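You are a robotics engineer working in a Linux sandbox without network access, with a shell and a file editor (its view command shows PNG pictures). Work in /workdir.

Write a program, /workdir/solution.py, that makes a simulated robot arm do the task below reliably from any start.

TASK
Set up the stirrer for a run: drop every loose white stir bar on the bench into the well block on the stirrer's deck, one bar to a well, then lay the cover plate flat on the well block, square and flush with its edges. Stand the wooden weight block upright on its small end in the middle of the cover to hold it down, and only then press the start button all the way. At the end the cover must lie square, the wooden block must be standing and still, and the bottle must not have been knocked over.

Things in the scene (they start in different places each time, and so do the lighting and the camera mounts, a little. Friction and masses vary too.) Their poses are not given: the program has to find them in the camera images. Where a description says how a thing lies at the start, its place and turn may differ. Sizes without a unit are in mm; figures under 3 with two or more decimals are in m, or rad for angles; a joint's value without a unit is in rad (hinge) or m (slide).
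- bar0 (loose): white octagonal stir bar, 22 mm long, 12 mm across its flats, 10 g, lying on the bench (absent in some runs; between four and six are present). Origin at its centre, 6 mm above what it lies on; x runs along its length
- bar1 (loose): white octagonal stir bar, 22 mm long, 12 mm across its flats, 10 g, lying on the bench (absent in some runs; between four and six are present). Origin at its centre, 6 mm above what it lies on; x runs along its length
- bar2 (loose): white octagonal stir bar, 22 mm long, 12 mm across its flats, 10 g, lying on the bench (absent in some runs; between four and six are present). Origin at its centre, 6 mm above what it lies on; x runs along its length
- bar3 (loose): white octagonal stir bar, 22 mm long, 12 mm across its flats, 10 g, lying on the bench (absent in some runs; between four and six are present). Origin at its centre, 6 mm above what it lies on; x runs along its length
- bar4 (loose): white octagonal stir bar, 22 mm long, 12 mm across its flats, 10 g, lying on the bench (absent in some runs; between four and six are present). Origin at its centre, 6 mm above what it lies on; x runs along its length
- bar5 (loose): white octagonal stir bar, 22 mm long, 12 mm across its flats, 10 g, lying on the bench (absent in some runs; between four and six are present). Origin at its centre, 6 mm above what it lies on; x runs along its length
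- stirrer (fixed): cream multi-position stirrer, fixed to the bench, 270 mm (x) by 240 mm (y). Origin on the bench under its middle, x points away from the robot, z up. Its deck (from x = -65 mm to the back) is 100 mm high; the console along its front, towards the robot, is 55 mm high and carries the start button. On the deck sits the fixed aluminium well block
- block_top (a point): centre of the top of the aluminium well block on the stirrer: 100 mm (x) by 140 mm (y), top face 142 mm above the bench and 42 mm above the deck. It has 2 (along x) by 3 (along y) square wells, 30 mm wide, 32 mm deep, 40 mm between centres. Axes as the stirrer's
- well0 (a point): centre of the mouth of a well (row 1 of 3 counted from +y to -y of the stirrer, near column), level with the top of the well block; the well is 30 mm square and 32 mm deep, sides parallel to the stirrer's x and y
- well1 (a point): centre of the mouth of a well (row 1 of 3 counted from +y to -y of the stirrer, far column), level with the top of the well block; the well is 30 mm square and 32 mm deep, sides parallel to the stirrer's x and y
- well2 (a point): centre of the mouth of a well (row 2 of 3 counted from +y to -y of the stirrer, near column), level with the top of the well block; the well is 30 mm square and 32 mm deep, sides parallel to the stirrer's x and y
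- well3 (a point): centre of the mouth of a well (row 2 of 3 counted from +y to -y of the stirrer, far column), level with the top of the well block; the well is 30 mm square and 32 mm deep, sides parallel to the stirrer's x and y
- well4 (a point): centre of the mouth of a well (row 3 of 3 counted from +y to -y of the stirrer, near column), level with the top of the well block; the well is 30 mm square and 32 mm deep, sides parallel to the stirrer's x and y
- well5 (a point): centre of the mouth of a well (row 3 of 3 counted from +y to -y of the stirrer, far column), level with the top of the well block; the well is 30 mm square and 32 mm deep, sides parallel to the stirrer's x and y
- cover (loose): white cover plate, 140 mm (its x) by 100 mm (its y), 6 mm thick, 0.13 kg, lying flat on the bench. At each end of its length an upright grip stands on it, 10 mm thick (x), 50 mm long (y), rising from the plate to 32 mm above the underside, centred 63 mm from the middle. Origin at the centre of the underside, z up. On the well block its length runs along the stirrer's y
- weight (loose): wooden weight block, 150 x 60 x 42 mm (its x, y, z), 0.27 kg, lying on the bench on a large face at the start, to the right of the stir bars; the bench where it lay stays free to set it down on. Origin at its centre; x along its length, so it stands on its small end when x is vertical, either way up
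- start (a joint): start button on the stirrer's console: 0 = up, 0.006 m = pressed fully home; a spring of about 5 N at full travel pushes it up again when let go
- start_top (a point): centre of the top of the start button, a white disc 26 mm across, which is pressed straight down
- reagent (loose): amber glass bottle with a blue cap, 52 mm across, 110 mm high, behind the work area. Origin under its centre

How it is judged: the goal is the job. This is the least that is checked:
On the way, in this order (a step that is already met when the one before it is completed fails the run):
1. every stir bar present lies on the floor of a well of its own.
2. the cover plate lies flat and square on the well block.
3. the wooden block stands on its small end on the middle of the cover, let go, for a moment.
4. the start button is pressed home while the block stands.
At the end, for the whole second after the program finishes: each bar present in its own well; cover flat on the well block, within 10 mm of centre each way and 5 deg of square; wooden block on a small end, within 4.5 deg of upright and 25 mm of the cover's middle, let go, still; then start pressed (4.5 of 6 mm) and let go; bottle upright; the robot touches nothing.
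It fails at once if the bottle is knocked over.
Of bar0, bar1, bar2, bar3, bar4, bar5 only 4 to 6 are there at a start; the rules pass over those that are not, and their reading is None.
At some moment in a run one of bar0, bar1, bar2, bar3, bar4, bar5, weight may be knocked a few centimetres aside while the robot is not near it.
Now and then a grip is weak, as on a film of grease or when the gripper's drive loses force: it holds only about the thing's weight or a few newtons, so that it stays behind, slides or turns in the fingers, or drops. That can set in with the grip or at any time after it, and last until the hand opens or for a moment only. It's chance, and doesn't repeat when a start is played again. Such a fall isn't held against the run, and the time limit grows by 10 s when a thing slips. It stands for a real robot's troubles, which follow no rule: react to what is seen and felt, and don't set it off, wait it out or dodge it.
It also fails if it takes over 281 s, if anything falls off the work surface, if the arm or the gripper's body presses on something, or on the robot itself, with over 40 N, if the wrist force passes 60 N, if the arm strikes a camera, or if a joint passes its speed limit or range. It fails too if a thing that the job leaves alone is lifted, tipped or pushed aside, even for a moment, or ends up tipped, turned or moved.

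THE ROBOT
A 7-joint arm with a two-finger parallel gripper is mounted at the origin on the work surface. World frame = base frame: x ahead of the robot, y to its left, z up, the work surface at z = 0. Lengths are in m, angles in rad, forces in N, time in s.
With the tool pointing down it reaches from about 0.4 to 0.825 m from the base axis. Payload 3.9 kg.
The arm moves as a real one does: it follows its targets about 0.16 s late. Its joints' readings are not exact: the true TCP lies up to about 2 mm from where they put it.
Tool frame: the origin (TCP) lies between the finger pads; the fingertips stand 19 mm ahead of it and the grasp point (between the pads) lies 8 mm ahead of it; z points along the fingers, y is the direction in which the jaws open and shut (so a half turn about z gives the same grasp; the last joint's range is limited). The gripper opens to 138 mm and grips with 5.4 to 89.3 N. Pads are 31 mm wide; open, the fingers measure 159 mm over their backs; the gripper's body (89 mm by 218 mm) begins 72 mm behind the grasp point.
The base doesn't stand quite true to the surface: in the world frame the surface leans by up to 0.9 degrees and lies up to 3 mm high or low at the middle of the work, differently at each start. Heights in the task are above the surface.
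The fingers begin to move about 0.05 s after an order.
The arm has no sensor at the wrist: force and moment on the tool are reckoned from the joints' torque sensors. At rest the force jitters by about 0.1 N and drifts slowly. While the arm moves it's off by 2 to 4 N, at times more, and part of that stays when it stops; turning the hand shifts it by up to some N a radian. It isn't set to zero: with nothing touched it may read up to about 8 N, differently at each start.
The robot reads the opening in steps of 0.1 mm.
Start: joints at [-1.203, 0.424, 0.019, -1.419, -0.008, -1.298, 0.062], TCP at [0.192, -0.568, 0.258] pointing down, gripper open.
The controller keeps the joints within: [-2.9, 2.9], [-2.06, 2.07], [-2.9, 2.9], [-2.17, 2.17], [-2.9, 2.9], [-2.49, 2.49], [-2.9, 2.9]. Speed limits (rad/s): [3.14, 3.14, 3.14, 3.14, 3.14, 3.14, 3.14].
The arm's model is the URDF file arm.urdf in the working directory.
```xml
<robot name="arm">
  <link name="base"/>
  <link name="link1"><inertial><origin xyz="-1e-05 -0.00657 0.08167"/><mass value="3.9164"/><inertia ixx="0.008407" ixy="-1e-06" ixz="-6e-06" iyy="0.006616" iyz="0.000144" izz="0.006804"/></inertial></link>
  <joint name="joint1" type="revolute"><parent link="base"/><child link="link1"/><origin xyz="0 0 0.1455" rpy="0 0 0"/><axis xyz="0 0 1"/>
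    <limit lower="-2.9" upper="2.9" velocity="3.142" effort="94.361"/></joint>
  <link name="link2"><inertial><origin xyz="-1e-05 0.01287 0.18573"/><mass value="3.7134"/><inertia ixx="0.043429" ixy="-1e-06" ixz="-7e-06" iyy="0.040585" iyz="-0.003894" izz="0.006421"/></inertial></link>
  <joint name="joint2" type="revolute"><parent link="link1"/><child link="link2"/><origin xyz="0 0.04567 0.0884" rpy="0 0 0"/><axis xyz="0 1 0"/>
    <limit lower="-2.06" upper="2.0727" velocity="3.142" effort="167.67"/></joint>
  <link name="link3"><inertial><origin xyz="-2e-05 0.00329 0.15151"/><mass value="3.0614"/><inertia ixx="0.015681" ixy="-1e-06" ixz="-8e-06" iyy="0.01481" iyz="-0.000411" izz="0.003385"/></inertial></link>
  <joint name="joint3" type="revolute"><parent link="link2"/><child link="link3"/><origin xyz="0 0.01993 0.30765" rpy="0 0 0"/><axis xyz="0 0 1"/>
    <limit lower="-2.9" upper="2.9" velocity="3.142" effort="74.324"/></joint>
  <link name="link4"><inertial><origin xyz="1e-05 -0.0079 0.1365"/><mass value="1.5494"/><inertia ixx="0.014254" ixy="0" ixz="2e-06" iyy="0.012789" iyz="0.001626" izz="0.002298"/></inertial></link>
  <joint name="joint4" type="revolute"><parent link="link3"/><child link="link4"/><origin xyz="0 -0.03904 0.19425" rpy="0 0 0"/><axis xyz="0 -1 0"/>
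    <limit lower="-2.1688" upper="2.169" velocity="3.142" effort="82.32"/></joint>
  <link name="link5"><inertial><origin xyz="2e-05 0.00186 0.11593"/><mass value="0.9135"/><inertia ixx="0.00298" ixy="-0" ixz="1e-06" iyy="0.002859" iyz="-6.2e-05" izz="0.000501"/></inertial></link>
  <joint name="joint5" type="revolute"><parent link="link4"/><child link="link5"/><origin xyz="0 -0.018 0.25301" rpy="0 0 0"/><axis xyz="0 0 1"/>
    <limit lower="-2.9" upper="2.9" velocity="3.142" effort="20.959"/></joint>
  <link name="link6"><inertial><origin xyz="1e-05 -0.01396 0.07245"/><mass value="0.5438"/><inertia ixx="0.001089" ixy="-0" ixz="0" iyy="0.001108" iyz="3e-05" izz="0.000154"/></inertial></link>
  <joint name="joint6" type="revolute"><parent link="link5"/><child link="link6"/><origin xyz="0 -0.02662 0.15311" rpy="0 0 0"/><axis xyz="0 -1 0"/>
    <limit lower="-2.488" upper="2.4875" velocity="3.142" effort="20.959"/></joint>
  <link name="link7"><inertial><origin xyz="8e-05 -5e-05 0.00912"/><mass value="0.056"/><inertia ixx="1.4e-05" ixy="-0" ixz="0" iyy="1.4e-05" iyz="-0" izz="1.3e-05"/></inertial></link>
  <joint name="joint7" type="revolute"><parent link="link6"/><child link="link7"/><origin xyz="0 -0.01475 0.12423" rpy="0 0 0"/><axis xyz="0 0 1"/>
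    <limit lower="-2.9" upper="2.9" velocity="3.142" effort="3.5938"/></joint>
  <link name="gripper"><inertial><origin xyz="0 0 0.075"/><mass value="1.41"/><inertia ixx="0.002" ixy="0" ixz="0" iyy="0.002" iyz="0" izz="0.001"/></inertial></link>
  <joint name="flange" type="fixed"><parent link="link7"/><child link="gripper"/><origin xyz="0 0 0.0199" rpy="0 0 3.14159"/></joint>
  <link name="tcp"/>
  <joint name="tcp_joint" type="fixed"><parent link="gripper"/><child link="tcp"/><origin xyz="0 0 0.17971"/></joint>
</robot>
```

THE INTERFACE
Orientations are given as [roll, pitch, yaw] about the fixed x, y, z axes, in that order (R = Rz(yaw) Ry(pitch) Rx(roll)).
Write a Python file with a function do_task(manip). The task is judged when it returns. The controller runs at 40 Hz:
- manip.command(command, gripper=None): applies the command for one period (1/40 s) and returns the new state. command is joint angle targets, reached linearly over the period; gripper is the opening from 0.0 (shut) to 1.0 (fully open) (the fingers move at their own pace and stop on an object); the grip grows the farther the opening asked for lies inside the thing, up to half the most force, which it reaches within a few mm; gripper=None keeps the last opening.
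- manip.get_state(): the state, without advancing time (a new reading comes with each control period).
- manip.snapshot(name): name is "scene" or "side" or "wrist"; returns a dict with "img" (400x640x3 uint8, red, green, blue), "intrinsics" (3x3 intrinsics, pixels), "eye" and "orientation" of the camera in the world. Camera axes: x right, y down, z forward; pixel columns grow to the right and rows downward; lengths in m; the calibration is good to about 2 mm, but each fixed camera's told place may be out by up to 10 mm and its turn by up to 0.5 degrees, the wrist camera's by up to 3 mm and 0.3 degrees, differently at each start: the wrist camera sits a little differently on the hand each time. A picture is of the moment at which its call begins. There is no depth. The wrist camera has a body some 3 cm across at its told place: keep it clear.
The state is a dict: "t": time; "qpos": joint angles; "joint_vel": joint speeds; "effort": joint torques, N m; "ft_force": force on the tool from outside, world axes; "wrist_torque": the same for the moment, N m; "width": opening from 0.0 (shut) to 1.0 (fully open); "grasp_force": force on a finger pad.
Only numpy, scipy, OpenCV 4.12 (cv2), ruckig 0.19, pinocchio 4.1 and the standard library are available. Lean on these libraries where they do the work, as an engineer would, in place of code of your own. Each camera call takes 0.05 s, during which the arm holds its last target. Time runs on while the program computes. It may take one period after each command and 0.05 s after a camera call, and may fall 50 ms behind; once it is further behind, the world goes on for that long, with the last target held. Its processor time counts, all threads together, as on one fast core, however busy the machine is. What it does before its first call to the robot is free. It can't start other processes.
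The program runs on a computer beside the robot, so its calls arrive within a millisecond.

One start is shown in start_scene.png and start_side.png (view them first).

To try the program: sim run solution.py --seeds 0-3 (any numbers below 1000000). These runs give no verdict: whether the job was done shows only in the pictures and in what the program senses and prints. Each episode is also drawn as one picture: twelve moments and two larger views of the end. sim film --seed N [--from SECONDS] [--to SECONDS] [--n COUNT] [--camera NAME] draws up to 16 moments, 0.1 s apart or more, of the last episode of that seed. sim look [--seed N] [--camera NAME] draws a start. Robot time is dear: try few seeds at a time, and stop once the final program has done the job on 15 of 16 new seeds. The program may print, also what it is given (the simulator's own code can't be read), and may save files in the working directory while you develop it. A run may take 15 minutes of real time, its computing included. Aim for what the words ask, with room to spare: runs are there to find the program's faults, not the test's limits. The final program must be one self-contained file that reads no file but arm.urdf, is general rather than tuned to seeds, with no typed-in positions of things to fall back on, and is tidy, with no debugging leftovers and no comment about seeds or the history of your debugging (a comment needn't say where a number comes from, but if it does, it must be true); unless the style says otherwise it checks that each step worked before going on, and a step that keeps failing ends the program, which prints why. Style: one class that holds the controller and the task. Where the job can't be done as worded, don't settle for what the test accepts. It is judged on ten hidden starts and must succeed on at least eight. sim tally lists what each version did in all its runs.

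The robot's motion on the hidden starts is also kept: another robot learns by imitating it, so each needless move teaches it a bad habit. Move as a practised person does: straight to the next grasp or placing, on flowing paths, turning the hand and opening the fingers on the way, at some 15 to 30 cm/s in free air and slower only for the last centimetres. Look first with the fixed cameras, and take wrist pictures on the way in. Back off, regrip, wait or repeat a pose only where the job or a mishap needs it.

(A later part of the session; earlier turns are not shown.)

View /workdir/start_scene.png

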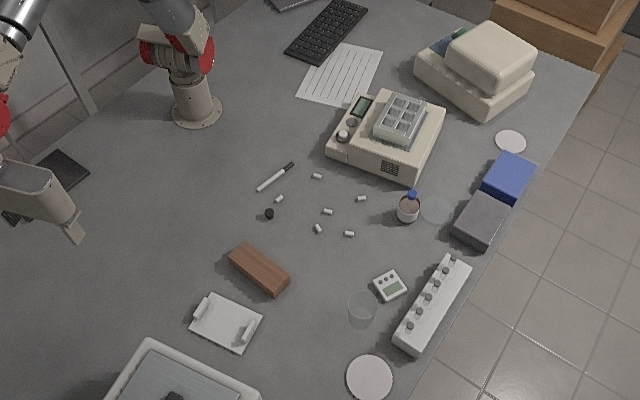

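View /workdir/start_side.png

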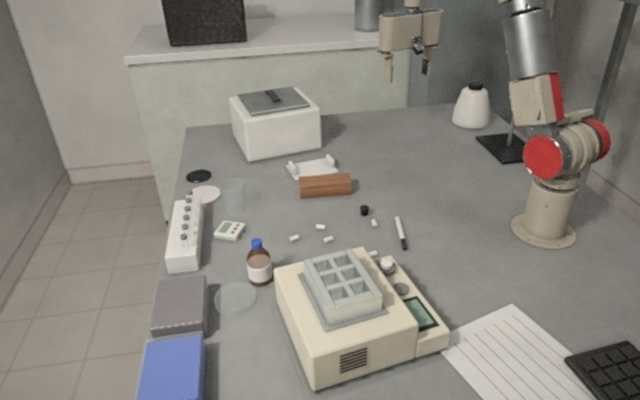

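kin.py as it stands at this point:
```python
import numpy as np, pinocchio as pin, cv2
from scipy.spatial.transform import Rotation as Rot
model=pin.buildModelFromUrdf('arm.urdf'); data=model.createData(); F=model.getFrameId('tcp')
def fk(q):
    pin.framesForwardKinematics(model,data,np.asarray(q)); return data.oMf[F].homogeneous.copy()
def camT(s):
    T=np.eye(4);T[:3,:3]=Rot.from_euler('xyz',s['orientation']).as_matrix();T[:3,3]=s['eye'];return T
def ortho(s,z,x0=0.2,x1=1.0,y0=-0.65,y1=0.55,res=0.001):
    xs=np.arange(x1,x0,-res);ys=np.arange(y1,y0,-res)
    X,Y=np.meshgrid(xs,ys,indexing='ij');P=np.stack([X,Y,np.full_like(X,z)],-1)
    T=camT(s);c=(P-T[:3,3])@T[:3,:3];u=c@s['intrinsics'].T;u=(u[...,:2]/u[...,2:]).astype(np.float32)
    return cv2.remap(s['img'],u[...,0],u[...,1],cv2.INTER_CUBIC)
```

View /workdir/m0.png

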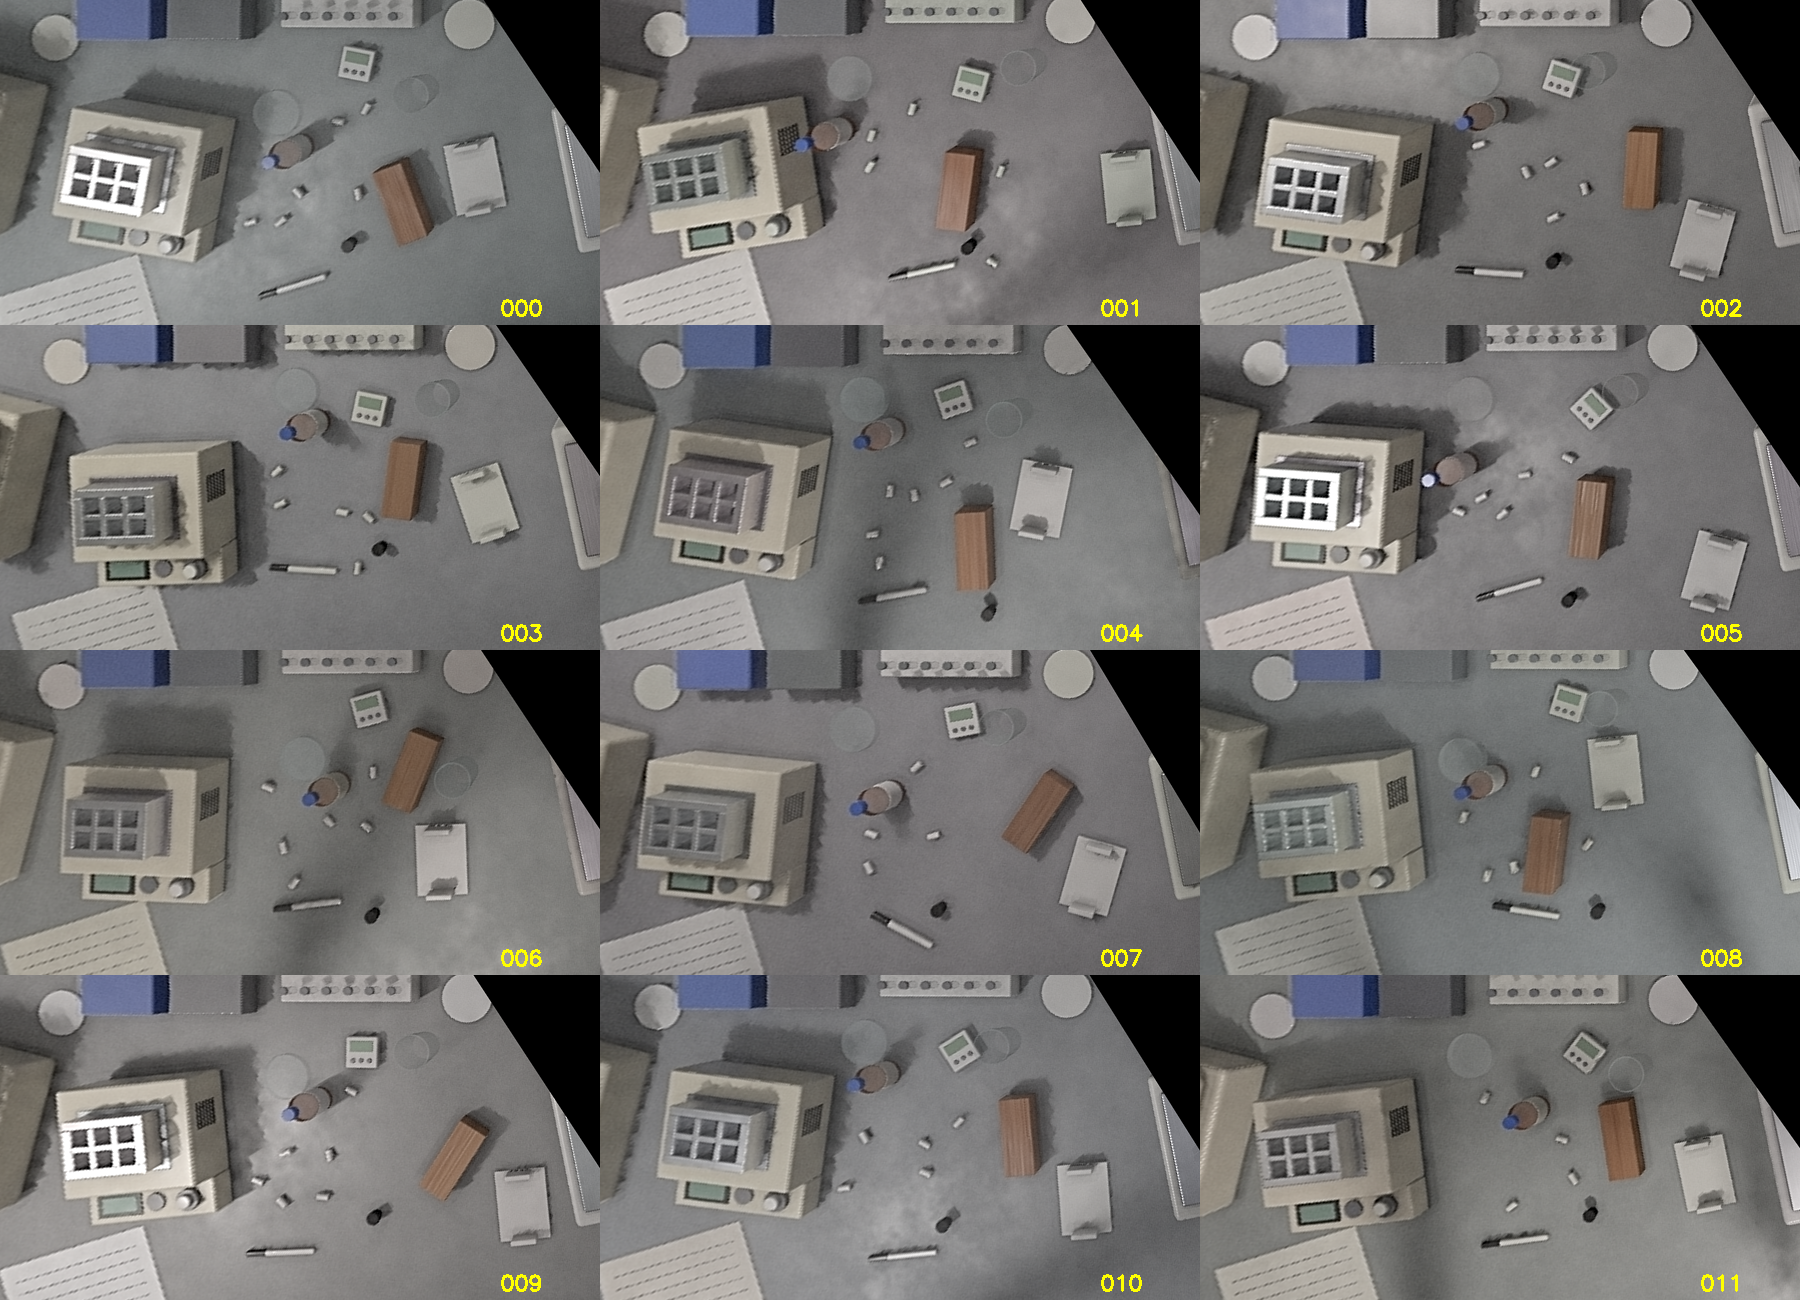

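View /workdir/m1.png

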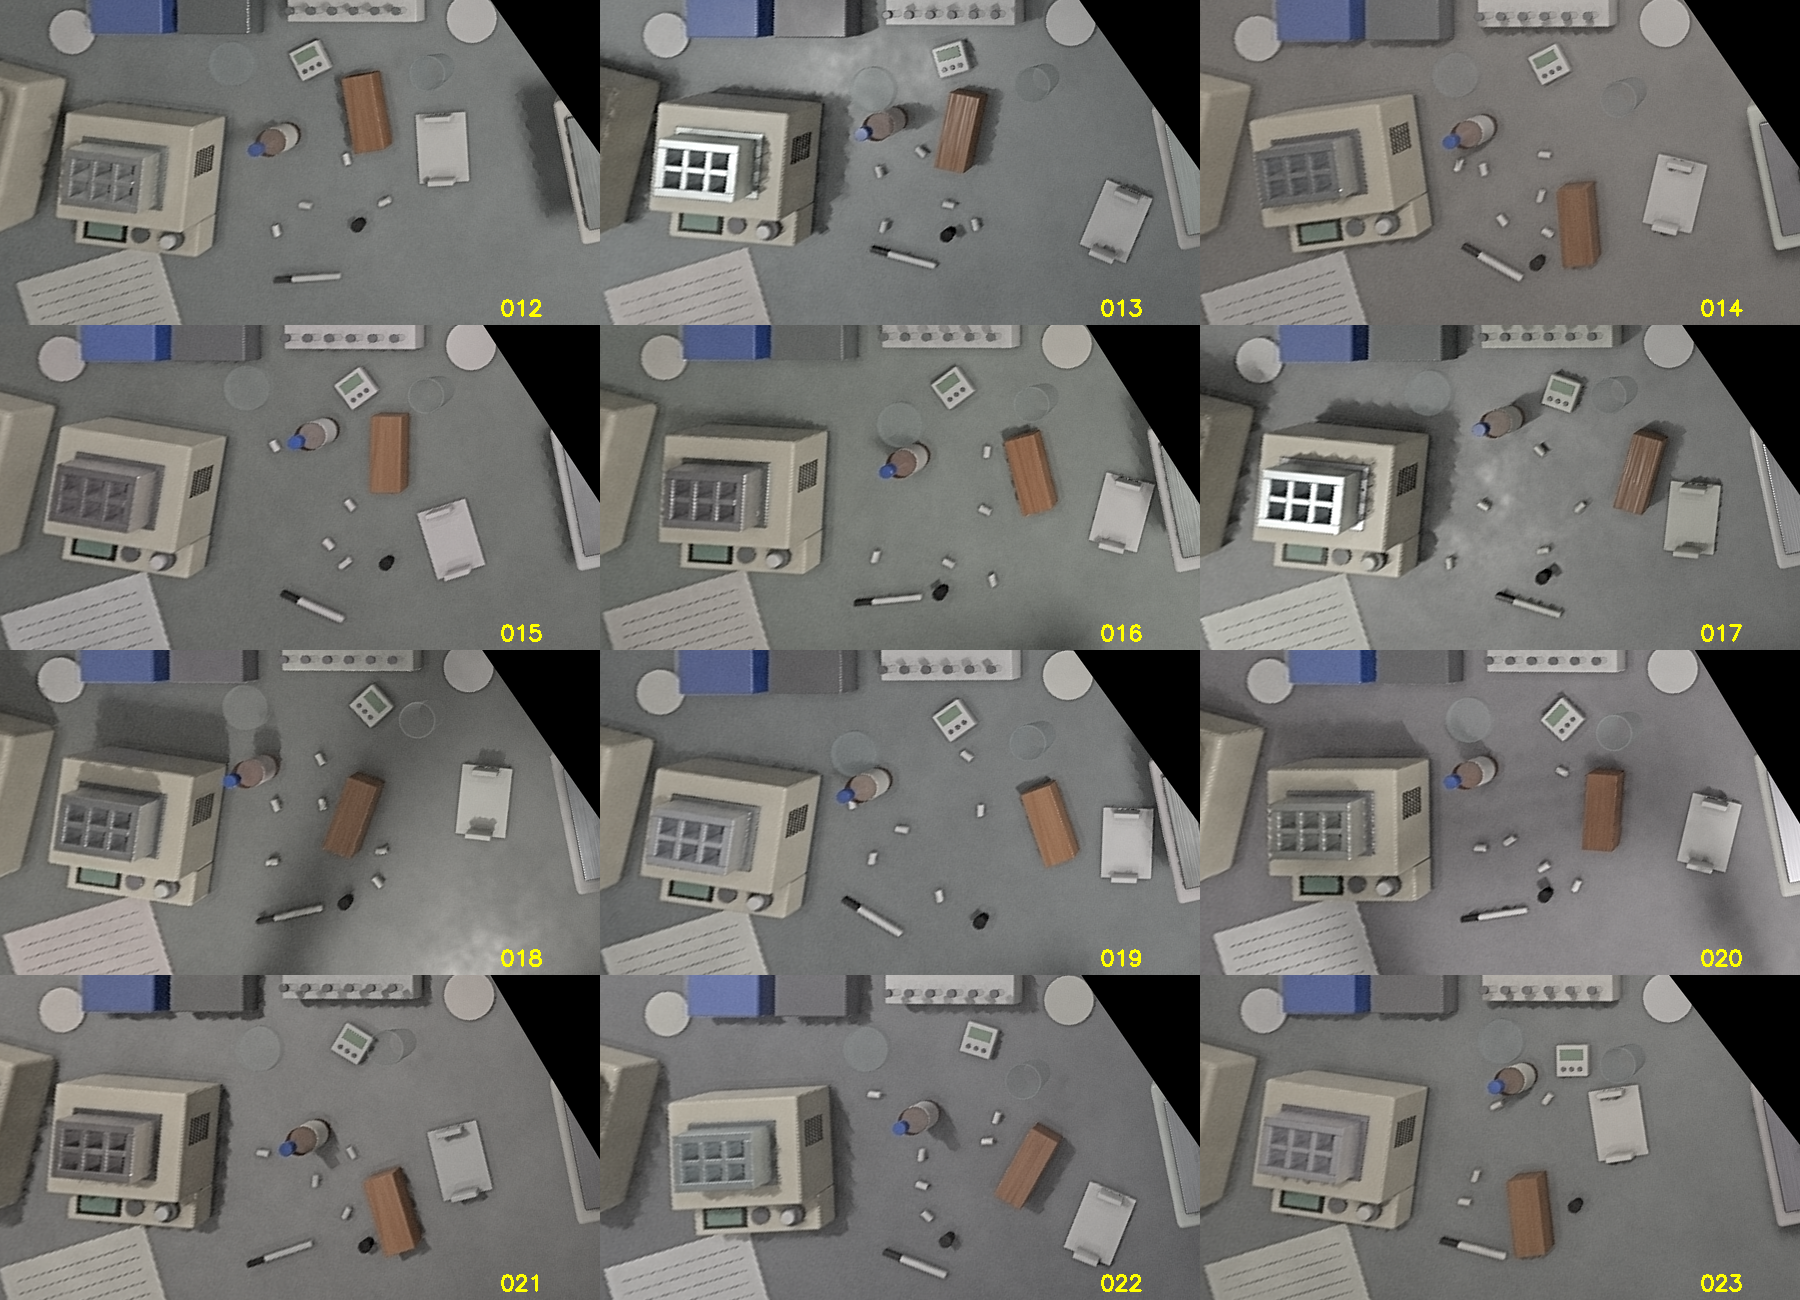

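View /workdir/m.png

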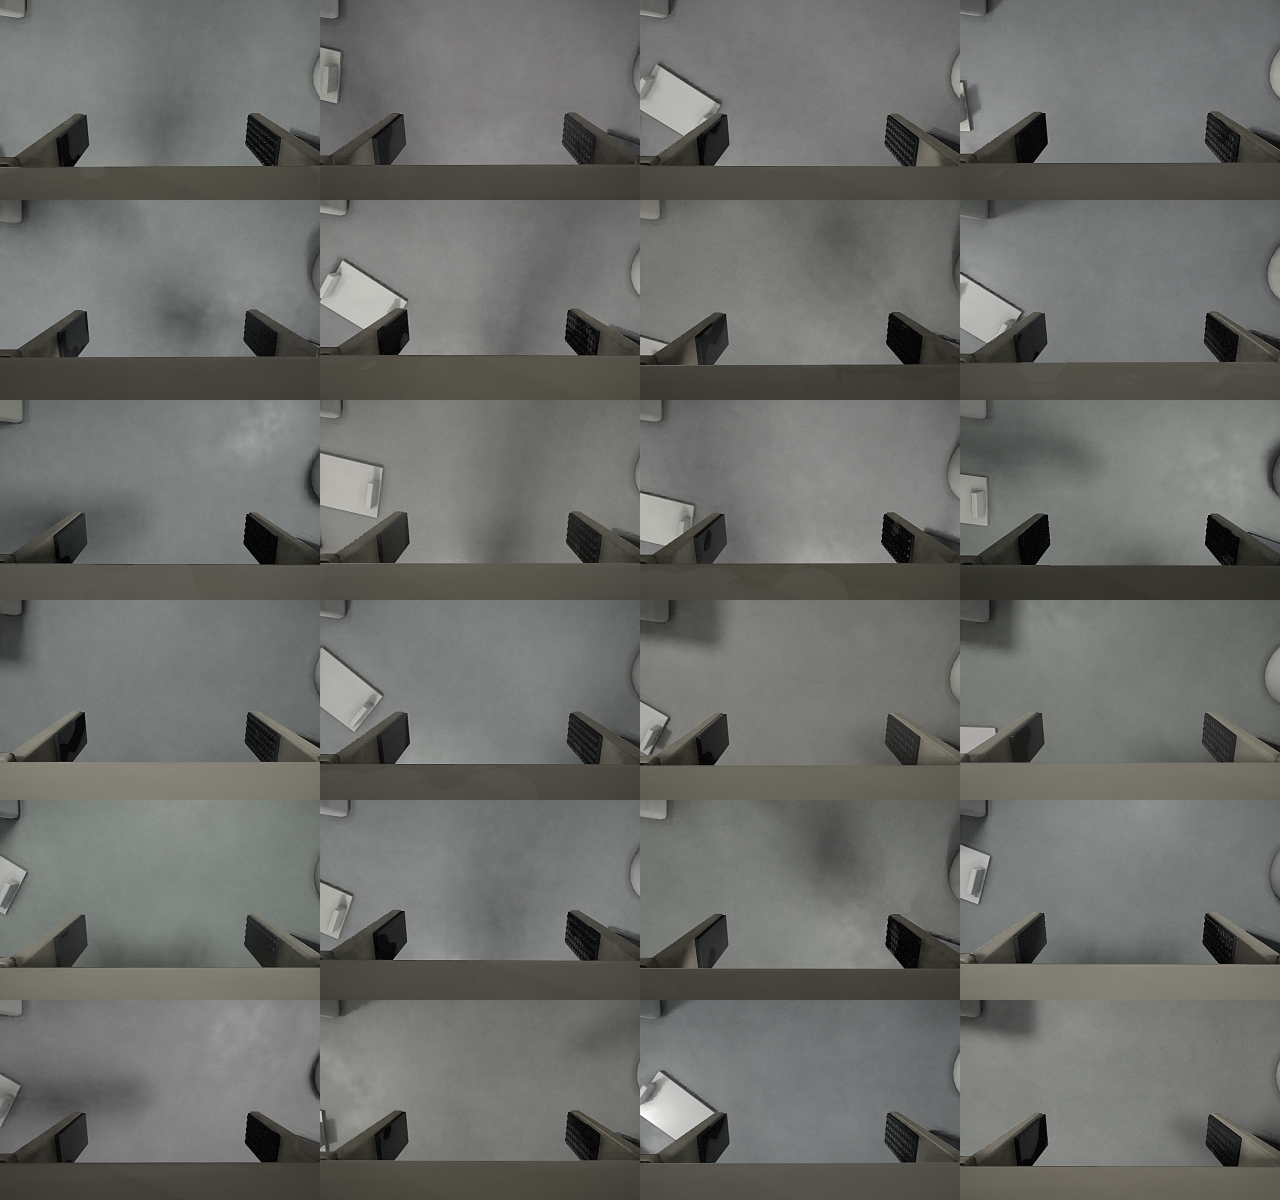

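```bash
cd /workdir; cat > vis.py <<'E'
import itertools
from types import SimpleNamespace

import cv2
import numpy as np
import pinocchio as pin
from scipy.spatial.transform import Rotation

cv2.setNumThreads(1)


def frame(xyz=(0, 0, 0), yaw=0.0, pitch=0.0, roll=0.0):
    """Homogeneous transform from a place and fixed-axis angles."""
    T = np.eye(4)
    T[:3, :3] = pin.rpy.rpyToMatrix(float(roll), float(pitch), float(yaw))
    T[:3, 3] = xyz
    return T


def apply(T, points):
    return np.asarray(points) @ T[:3, :3].T + T[:3, 3]


def yaw_of(T):
    return np.arctan2(T[1, 0], T[0, 0])


def wrap(angle, period=2 * np.pi):
    return (angle + period / 2) % period - period / 2


def box(size, centre=(0, 0, 0)):
    """Corners of an axis-aligned box; a size of zero gives a flat one."""
    return np.unique(np.array(list(itertools.product((-.5, .5), repeat=3))) * size + centre, axis=0)


def make_view(shot):
    rgb = shot["img"].astype(np.float32)
    r, g, b = cv2.split(rgb)
    roll, pitch, yaw = shot["orientation"]
    return SimpleNamespace(rgb=rgb, grey=(r + g + b) / 3, wood=(r - b) / (r + b + 20) * 255, K=np.asarray(shot["intrinsics"]),
                           T=frame(shot["eye"], yaw, pitch, roll), free=np.full(r.shape, 255, np.uint8))


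def project(view, points):
    local = (np.asarray(points) - view.T[:3, 3]) @ view.T[:3, :3] @ view.K.T
    return local[..., :2] / np.maximum(local[..., 2:], 1e-3)


def sample(image, pixels):
    pixels = np.asarray(pixels, np.float32)
    flat = pixels.reshape(1, -1, 2) if pixels.ndim < 3 else pixels
    return cv2.remap(image, flat, None, cv2.INTER_LINEAR).reshape(pixels.shape[:-1] + image.shape[2:])


def rectify(view, image, plane, size, step):
    """The image as it would look drawn on the xy plane of a frame, centred on its origin."""
    n = np.round(np.asarray(size) / step).astype(int)
    grid = np.array([[step, 0, -step * (n[0] - 1) / 2], [0, step, -step * (n[1] - 1) / 2], [0, 0, 0], [0, 0, 1]])
    H = view.K @ (np.linalg.inv(view.T) @ plane @ grid)[:3]
    return cv2.warpPerspective(image, H, tuple(n.tolist()), flags=cv2.INTER_LINEAR | cv2.WARP_INVERSE_MAP), plane @ grid


def outline(view, T, parts, spacing):
    """Points along the silhouette of each convex part, with outward image normals and polarity."""
    points, normals, signs = [], [], []
    for corners, sign in parts:
        world = apply(T, corners)
        pixels = project(view, world)
        ring = cv2.convexHull(pixels.astype(np.float32), returnPoints=False).ravel()
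        for i, j in zip(ring, np.roll(ring, -1)):
            edge = pixels[j] - pixels[i]
            length = np.hypot(*edge)
            if length < 5:
                continue
            n = int(np.clip(length / spacing, 1, 30))
            along = 0.1 + 0.8 * (np.arange(n)[:, None] + 0.5) / n
            points.append(corners[i] + along * (corners[j] - corners[i]))
            normals.append(np.tile([edge[1] / length, -edge[0] / length], (n, 1)))
            signs.append(np.full(n, sign))
    return np.vstack(points), np.vstack(normals), np.concatenate(signs)


def fit_edges(view, image, parts, T0, sigma, reaches, spacing=6, floor=2.0):
    """Pose that lays a model's silhouettes on the image's edges.

    Returns the pose, the share of the whole outline that is borne out, and the covariance."""
    T = T0.copy()
    prior = np.diag(1 / np.square(sigma))
    points, normals, signs = outline(view, T, parts, spacing)
    for reach in reaches:
        pixels = project(view, apply(T, points))
        steps = np.arange(-reach - 1, reach + 1.1, 0.5)
        lines = pixels[:, None] + steps[:, None] * normals[:, None]
        side = normals[:, None, ::-1] * (1, -1)
        profile = (sample(image, lines - side) + sample(image, lines) + sample(image, lines + side)) / 3
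        slope = profile[:, :-2] - profile[:, 2:]
        slope = np.where(signs[:, None] == 0, np.abs(slope), slope * signs[:, None])
        best = np.argmax((slope * np.exp(-0.5 * (steps[1:-1] / reach) ** 2))[:, 1:-1], axis=1) + 1
        before, peak, after = (slope[np.arange(len(best)), best + k] for k in (-1, 0, 1))
        found = (peak > floor) & (peak >= before) & (peak >= after) & (sample(view.free, lines).min(axis=1) == 255)
        offset = steps[best + 1] + 0.25 * (before - after) / np.minimum(before - 2 * peak + after, -1e-6)
        edges = pixels + np.where(found, offset, 0)[:, None] * normals
        for _ in range(3):
            world = apply(T, points)
            ray = world - view.T[:3, 3]
            now = project(view, world)
            M = view.K @ view.T[:3, :3].T
            gain = (normals @ M[:2] - np.sum(normals * now, 1)[:, None] * M[2]) / (ray @ M[2])[:, None]
            J = np.hstack([gain, np.cross(world - T[:3, 3], gain)])
            error = np.sum((edges - now) * normals, 1)
            weight = found / (1 + (error / (0.35 * reach)) ** 2) ** 2
            information = J.T @ (weight[:, None] * J) + prior
            moved = np.r_[T[:3, 3] - T0[:3, 3], pin.log3(T[:3, :3] @ T0[:3, :3].T)]
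            step = np.linalg.solve(information, J.T @ (weight * error) - prior @ moved)
            T[:3, 3] += step[:3]
            T[:3, :3] = pin.exp3(step[3:]) @ T[:3, :3]
    return T, np.mean(found & (np.abs(error) < 0.8)), np.linalg.inv(information)
E
cat > a4.py <<'E'
from vis import *
from kin import fk
import pickle,glob
from scipy.optimize import minimize
np.set_printoptions(precision=2,suppress=True,linewidth=150)
V=[]
for f in sorted(glob.glob('data/start*')):
    d=pickle.load(open(f,'rb'));v=make_view(d['wrist']);v.T=np.linalg.inv(fk(d['state']['qpos']))@v.T;V.append(v)
print(V[0].T,V[5].T)
def parts(a):
    hw,zt,zr,yl,yr,ob=a
    return [(box((2*hw,ob-yl,zt-zr),(0,-(yl+ob)/2,(zt+zr)/2))/1000,-1),(box((2*hw,ob-yr,zt-zr),(0,(yr+ob)/2,(zt+zr)/2))/1000,-1)]
def run(a,show=False):
    out=[]
    for v in V:
        T,q,C=fit_edges(v,np.log(v.grey+10)*50,parts(a),np.eye(4),[.003]*3+[1e-4]*3,(10,6,3,2,2),4)
        out.append(np.r_[T[:3,3]*1000,q])
        if show:
            p,n,s=outline(v,T,parts(a),4);im=cv2.resize(np.clip(v.rgb[...,::-1]*1.6,0,255).astype(np.uint8),None,fx=3,fy=3)
            for u in project(v,apply(T,p)): cv2.circle(im,tuple(((u+.5)*3).astype(int).tolist()),1,(0,0,255),-1)
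            ims.append(np.hstack([im[660:1020,280:580],im[660:1020,1400:1700]]))
    return np.array(out)
a=np.array([12.5,18,-22,69,69.5,72.])
def cost(a):
    o=run(a);return -o[:,3].mean()+.01*np.sum(o[:,:3].mean(0)**2)
r=minimize(cost,a,method='Nelder-Mead',options=dict(maxfev=250,initial_simplex=np.vstack([a,a+np.diag([1,-1,3,.5,.5,.5])])));print(r.x,r.fun)
ims=[];o=run(r.x,True);print(o,o.mean(0),o.std(0))
cv2.imwrite('m.png',np.vstack([np.hstack(ims[i:i+3]) for i in range(0,12,3)]))
E
time python a4.py
```

View /workdir/m.png

```text
[[-0.   -0.97 -0.23  0.07]
 [ 1.   -0.   -0.   -0.  ]
 [ 0.   -0.23  0.97 -0.16]
 [ 0.    0.    0.    1.  ]] [[-0.   -0.97 -0.24  0.07]
 [ 1.   -0.   -0.   -0.  ]
 [ 0.   -0.24  0.97 -0.16]
 [ 0.    0.    0.    1.  ]]
[ 12.21  17.67 -22.36  69.08  69.93  71.92] -0.5788202560803377
[[-0.66  0.79  1.52  0.66]
 [ 0.75 -0.41 -3.25  0.52]
 [-0.97  1.04  1.67  0.57]
 [ 0.9  -0.16  2.28  0.83]
 [ 0.64 -1.2  -0.86  0.53]
 [ 0.54 -0.28 -1.27  0.39]
 [ 0.09 -0.54  0.61  0.56]
 [ 0.84 -0.17  1.22  0.64]
 [-0.77 -0.35  1.33  0.6 ]
 [-0.39 -0.19 -4.04  0.57]
 [ 0.61 -0.3   0.27  0.54]
 [-2.38 -0.61 -1.88  0.62]
 [-1.66 -0.21  1.16  0.57]
 [-0.42 -0.07  0.8   0.57]
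 [-0.1   1.04  1.75  0.71]
 [-0.56 -1.01 -0.2   0.45]
 [-1.23 -0.51 -0.44  0.52]
 [-0.89  0.1   0.22  0.63]
 [-0.51  1.34  0.64  0.53]
 [-0.58  0.22 -0.47  0.6 ]
 [ 0.55 -0.08  1.67  0.46]
 [ 1.68  0.26 -1.27  0.5 ]
 [-0.38  0.8   0.2   0.62]
 [ 0.17  0.55  0.97  0.73]] [-0.2   0.    0.11  0.58] [0.9  0.63 1.55 0.09]

real	1m24.618s
user	0m42.902s
sys	0m36.528s
```

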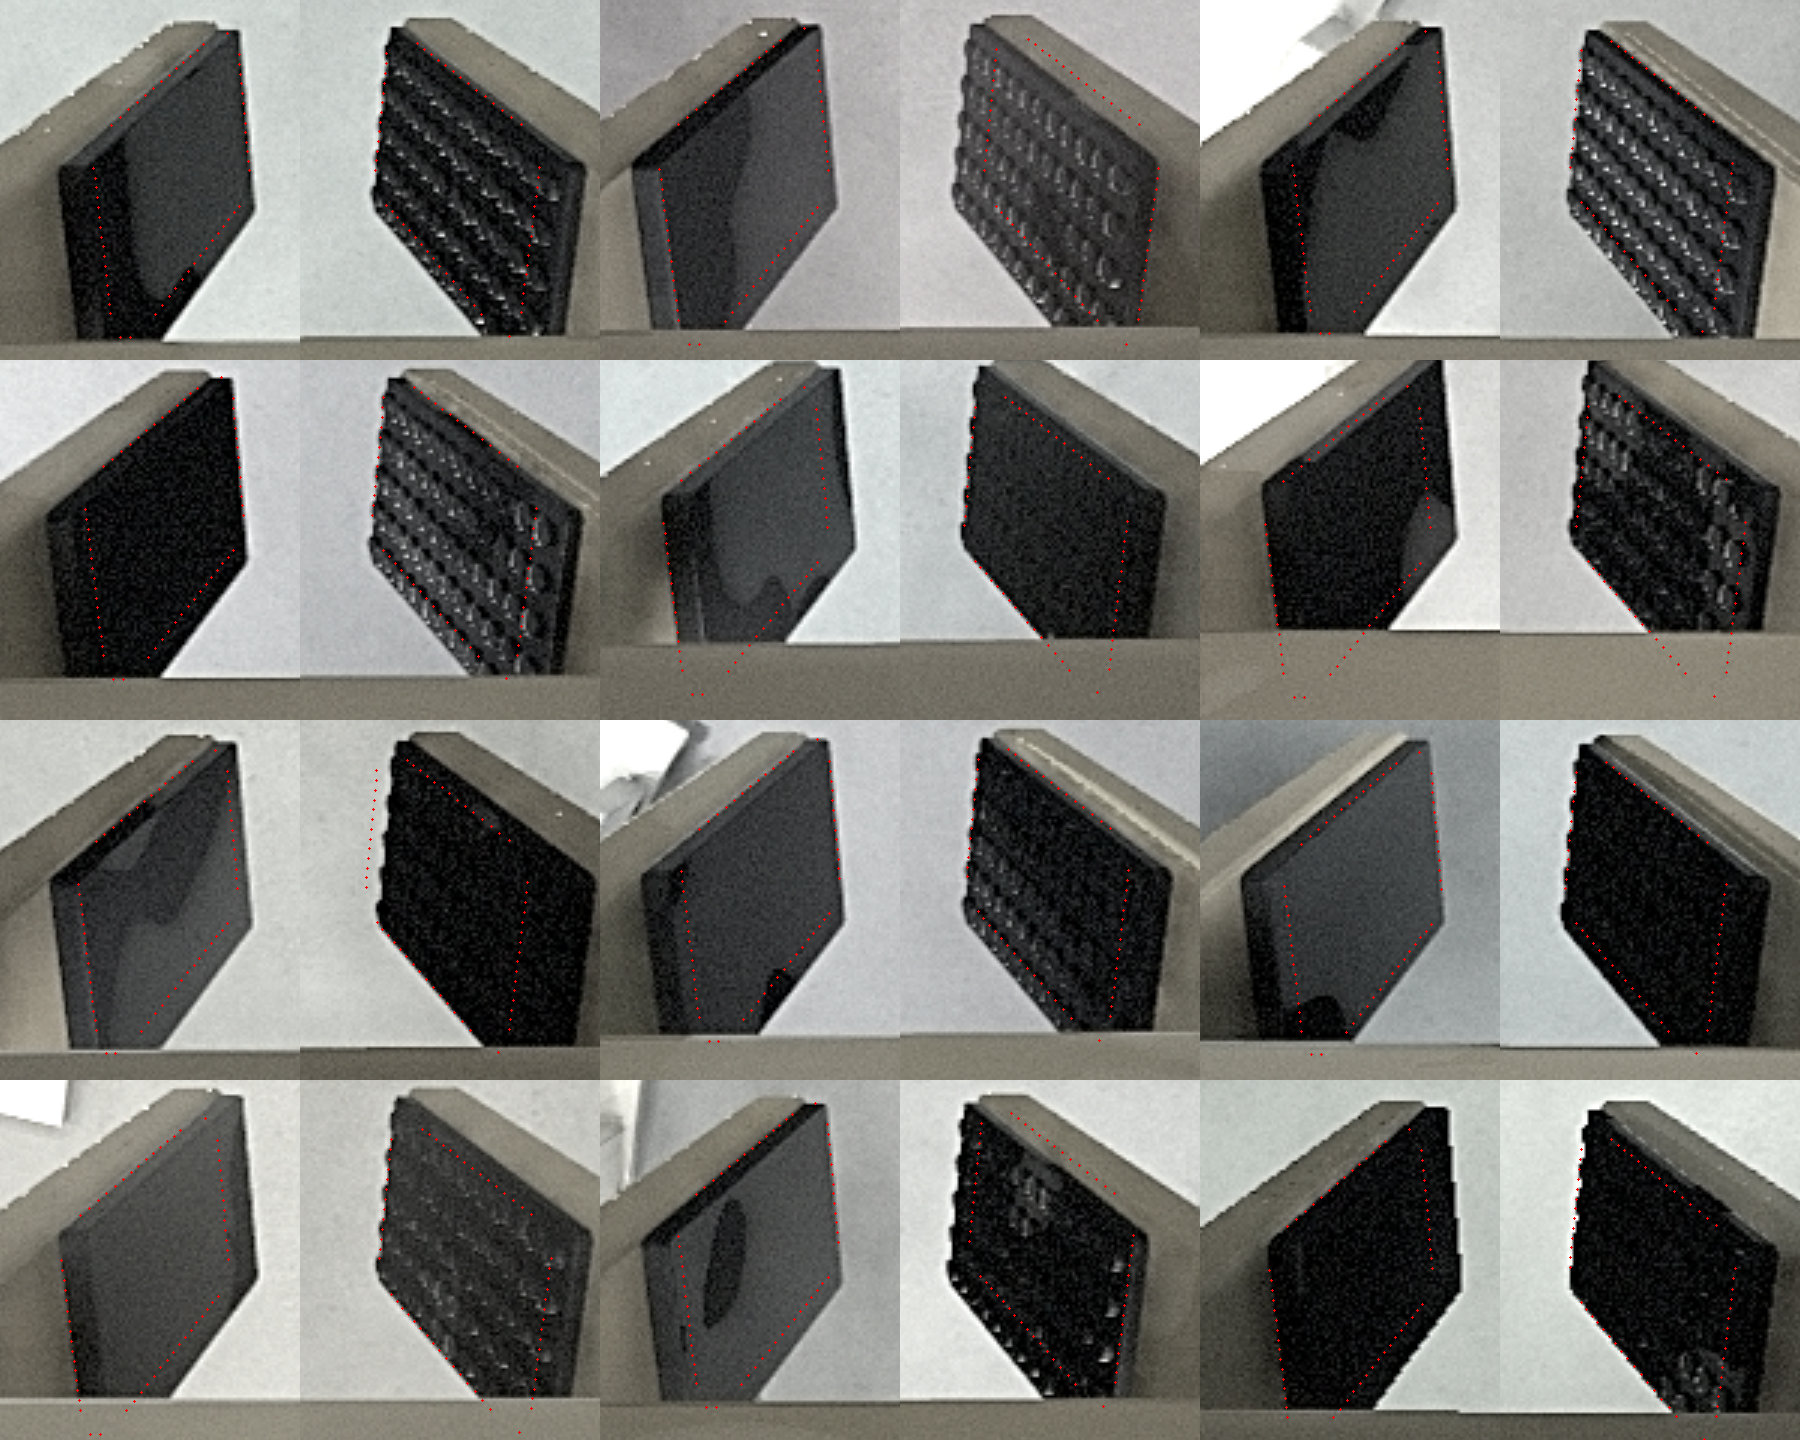

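```bash
cd /workdir; export OPENBLAS_NUM_THREADS=1; cat > a5.py <<'E'
from vis import *
from kin import fk
import pickle,glob
np.set_printoptions(precision=2,suppress=True,linewidth=150)
acc={}
for f in sorted(glob.glob('data/start*')):
    d=pickle.load(open(f,'rb'));v=make_view(d['wrist']);v.T=np.linalg.inv(fk(d['state']['qpos']))@v.T
    print(f[-7:-4],v.T[:3,3]*1000,np.degrees(pin.rpy.matrixToRpy(v.T[:3,:3])),v.K[[0,0,1],[0,2,2]],d['scene']['intrinsics'][0,0],d['scene']['eye'])
    ims=[]
    for y in(-.069,.069):
        im,_=rectify(v,v.rgb,frame((0,y,-.005),0,0,np.pi/2),(.06,.08),.0002);ims.append(np.clip(im*1.5,0,255).astype(np.uint8))
    acc[f]=np.hstack(ims)
ims=list(acc.values());ims[11]=np.mean(ims,0).astype(np.uint8)
for im in ims:
    im[::25,::5]=(255,0,0);im[::5,::25]=(255,0,0)
cv2.imwrite('m.png',np.vstack([np.hstack(ims[i:i+3]) for i in range(0,12,3)])[...,::-1])
E
time python a5.py
```

View /workdir/m.png

```text
000 [  69.12   -2.85 -157.93] [-13.5   -0.01  90.05] [432.61 324.16 196.35] 496.6851687153128 [ 0.93 -0.66  1.11]
001 [  68.69   -3.02 -156.94] [-13.71  -0.03  90.05] [432.61 324.16 196.35] 496.6851687153128 [ 0.94 -0.67  1.07]
002 [  68.84   -2.13 -158.56] [-13.53   0.01  90.11] [432.61 324.16 196.35] 496.6851687153128 [ 0.94 -0.65  1.09]
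003 [  68.79   -3.1  -156.99] [-13.67  -0.03  90.04] [432.61 324.16 196.35] 496.6851687153128 [ 0.93 -0.66  1.1 ]
004 [  69.04   -2.44 -158.56] [-13.52   0.01  90.08] [432.61 324.16 196.35] 496.6851687153128 [ 0.95 -0.63  1.1 ]
005 [  68.72   -2.52 -157.01] [-13.69  -0.01  90.09] [432.61 324.16 196.35] 496.6851687153128 [ 0.93 -0.68  1.09]
006 [  69.1    -2.63 -158.7 ] [-13.43  -0.    90.07] [432.61 324.16 196.35] 496.6851687153128 [ 0.94 -0.66  1.1 ]
007 [  68.8    -2.52 -158.5 ] [-13.54   0.01  90.07] [432.61 324.16 196.35] 496.6851687153128 [ 0.91 -0.68  1.07]
008 [  69.03   -2.68 -158.65] [-13.51  -0.    90.07] [432.61 324.16 196.35] 496.6851687153128 [ 0.97 -0.65  1.07]
009 [  68.73   -2.56 -158.59] [-13.55   0.    90.07] [432.61 324.16 196.35] 496.6851687153128 [ 0.94 -0.64  1.08]
010 [  68.79   -2.72 -158.48] [-13.54  -0.    90.06] [432.61 324.16 196.35] 496.6851687153128 [ 0.94 -0.65  1.09]
011 [  68.86   -2.61 -158.73] [-13.49   0.    90.07] [432.61 324.16 196.35] 496.6851687153128 [ 0.91 -0.63  1.1 ]
012 [  69.01   -2.91 -157.15] [-13.57  -0.03  90.06] [432.61 324.16 196.35] 496.6851687153128 [ 0.92 -0.64  1.12]
013 [  68.79   -2.63 -158.47] [-13.54   0.    90.07] [432.61 324.16 196.35] 496.6851687153128 [ 0.96 -0.65  1.1 ]
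014 [  68.83   -2.66 -158.51] [-13.53  -0.    90.07] [432.61 324.16 196.35] 496.6851687153128 [ 0.94 -0.65  1.1 ]
015 [  68.87   -2.88 -158.53] [-13.53  -0.01  90.05] [432.61 324.16 196.35] 496.6851687153128 [ 0.92 -0.69  1.07]
016 [  68.62   -2.64 -156.87] [-13.74  -0.01  90.07] [432.61 324.16 196.35] 496.6851687153128 [ 0.95 -0.65  1.09]
017 [  68.82   -2.5  -158.43] [-13.54  -0.    90.08] [432.61 324.16 196.35] 496.6851687153128 [ 0.94 -0.68  1.09]
018 [  68.8    -2.03 -158.49] [-13.54   0.02  90.12] [432.61 324.16 196.35] 496.6851687153128 [ 0.93 -0.65  1.08]
019 [  69.     -2.58 -157.64] [-13.55  -0.    90.07] [432.61 324.16 196.35] 496.6851687153128 [ 0.94 -0.66  1.09]
020 [  68.95   -2.75 -157.12] [-13.59  -0.02  90.07] [432.61 324.16 196.35] 496.6851687153128 [ 0.93 -0.66  1.13]
021 [  68.86   -2.12 -158.5 ] [-13.51   0.    90.11] [432.61 324.16 196.35] 496.6851687153128 [ 0.94 -0.66  1.12]
022 [  68.67   -2.72 -156.93] [-13.71  -0.02  90.07] [432.61 324.16 196.35] 496.6851687153128 [ 0.94 -0.63  1.1 ]
023 [  68.86   -2.76 -157.08] [-13.62  -0.02  90.07] [432.61 324.16 196.35] 496.6851687153128 [ 0.92 -0.64  1.1 ]

real	0m4.775s
user	0m0.880s
sys	0m3.385s
```

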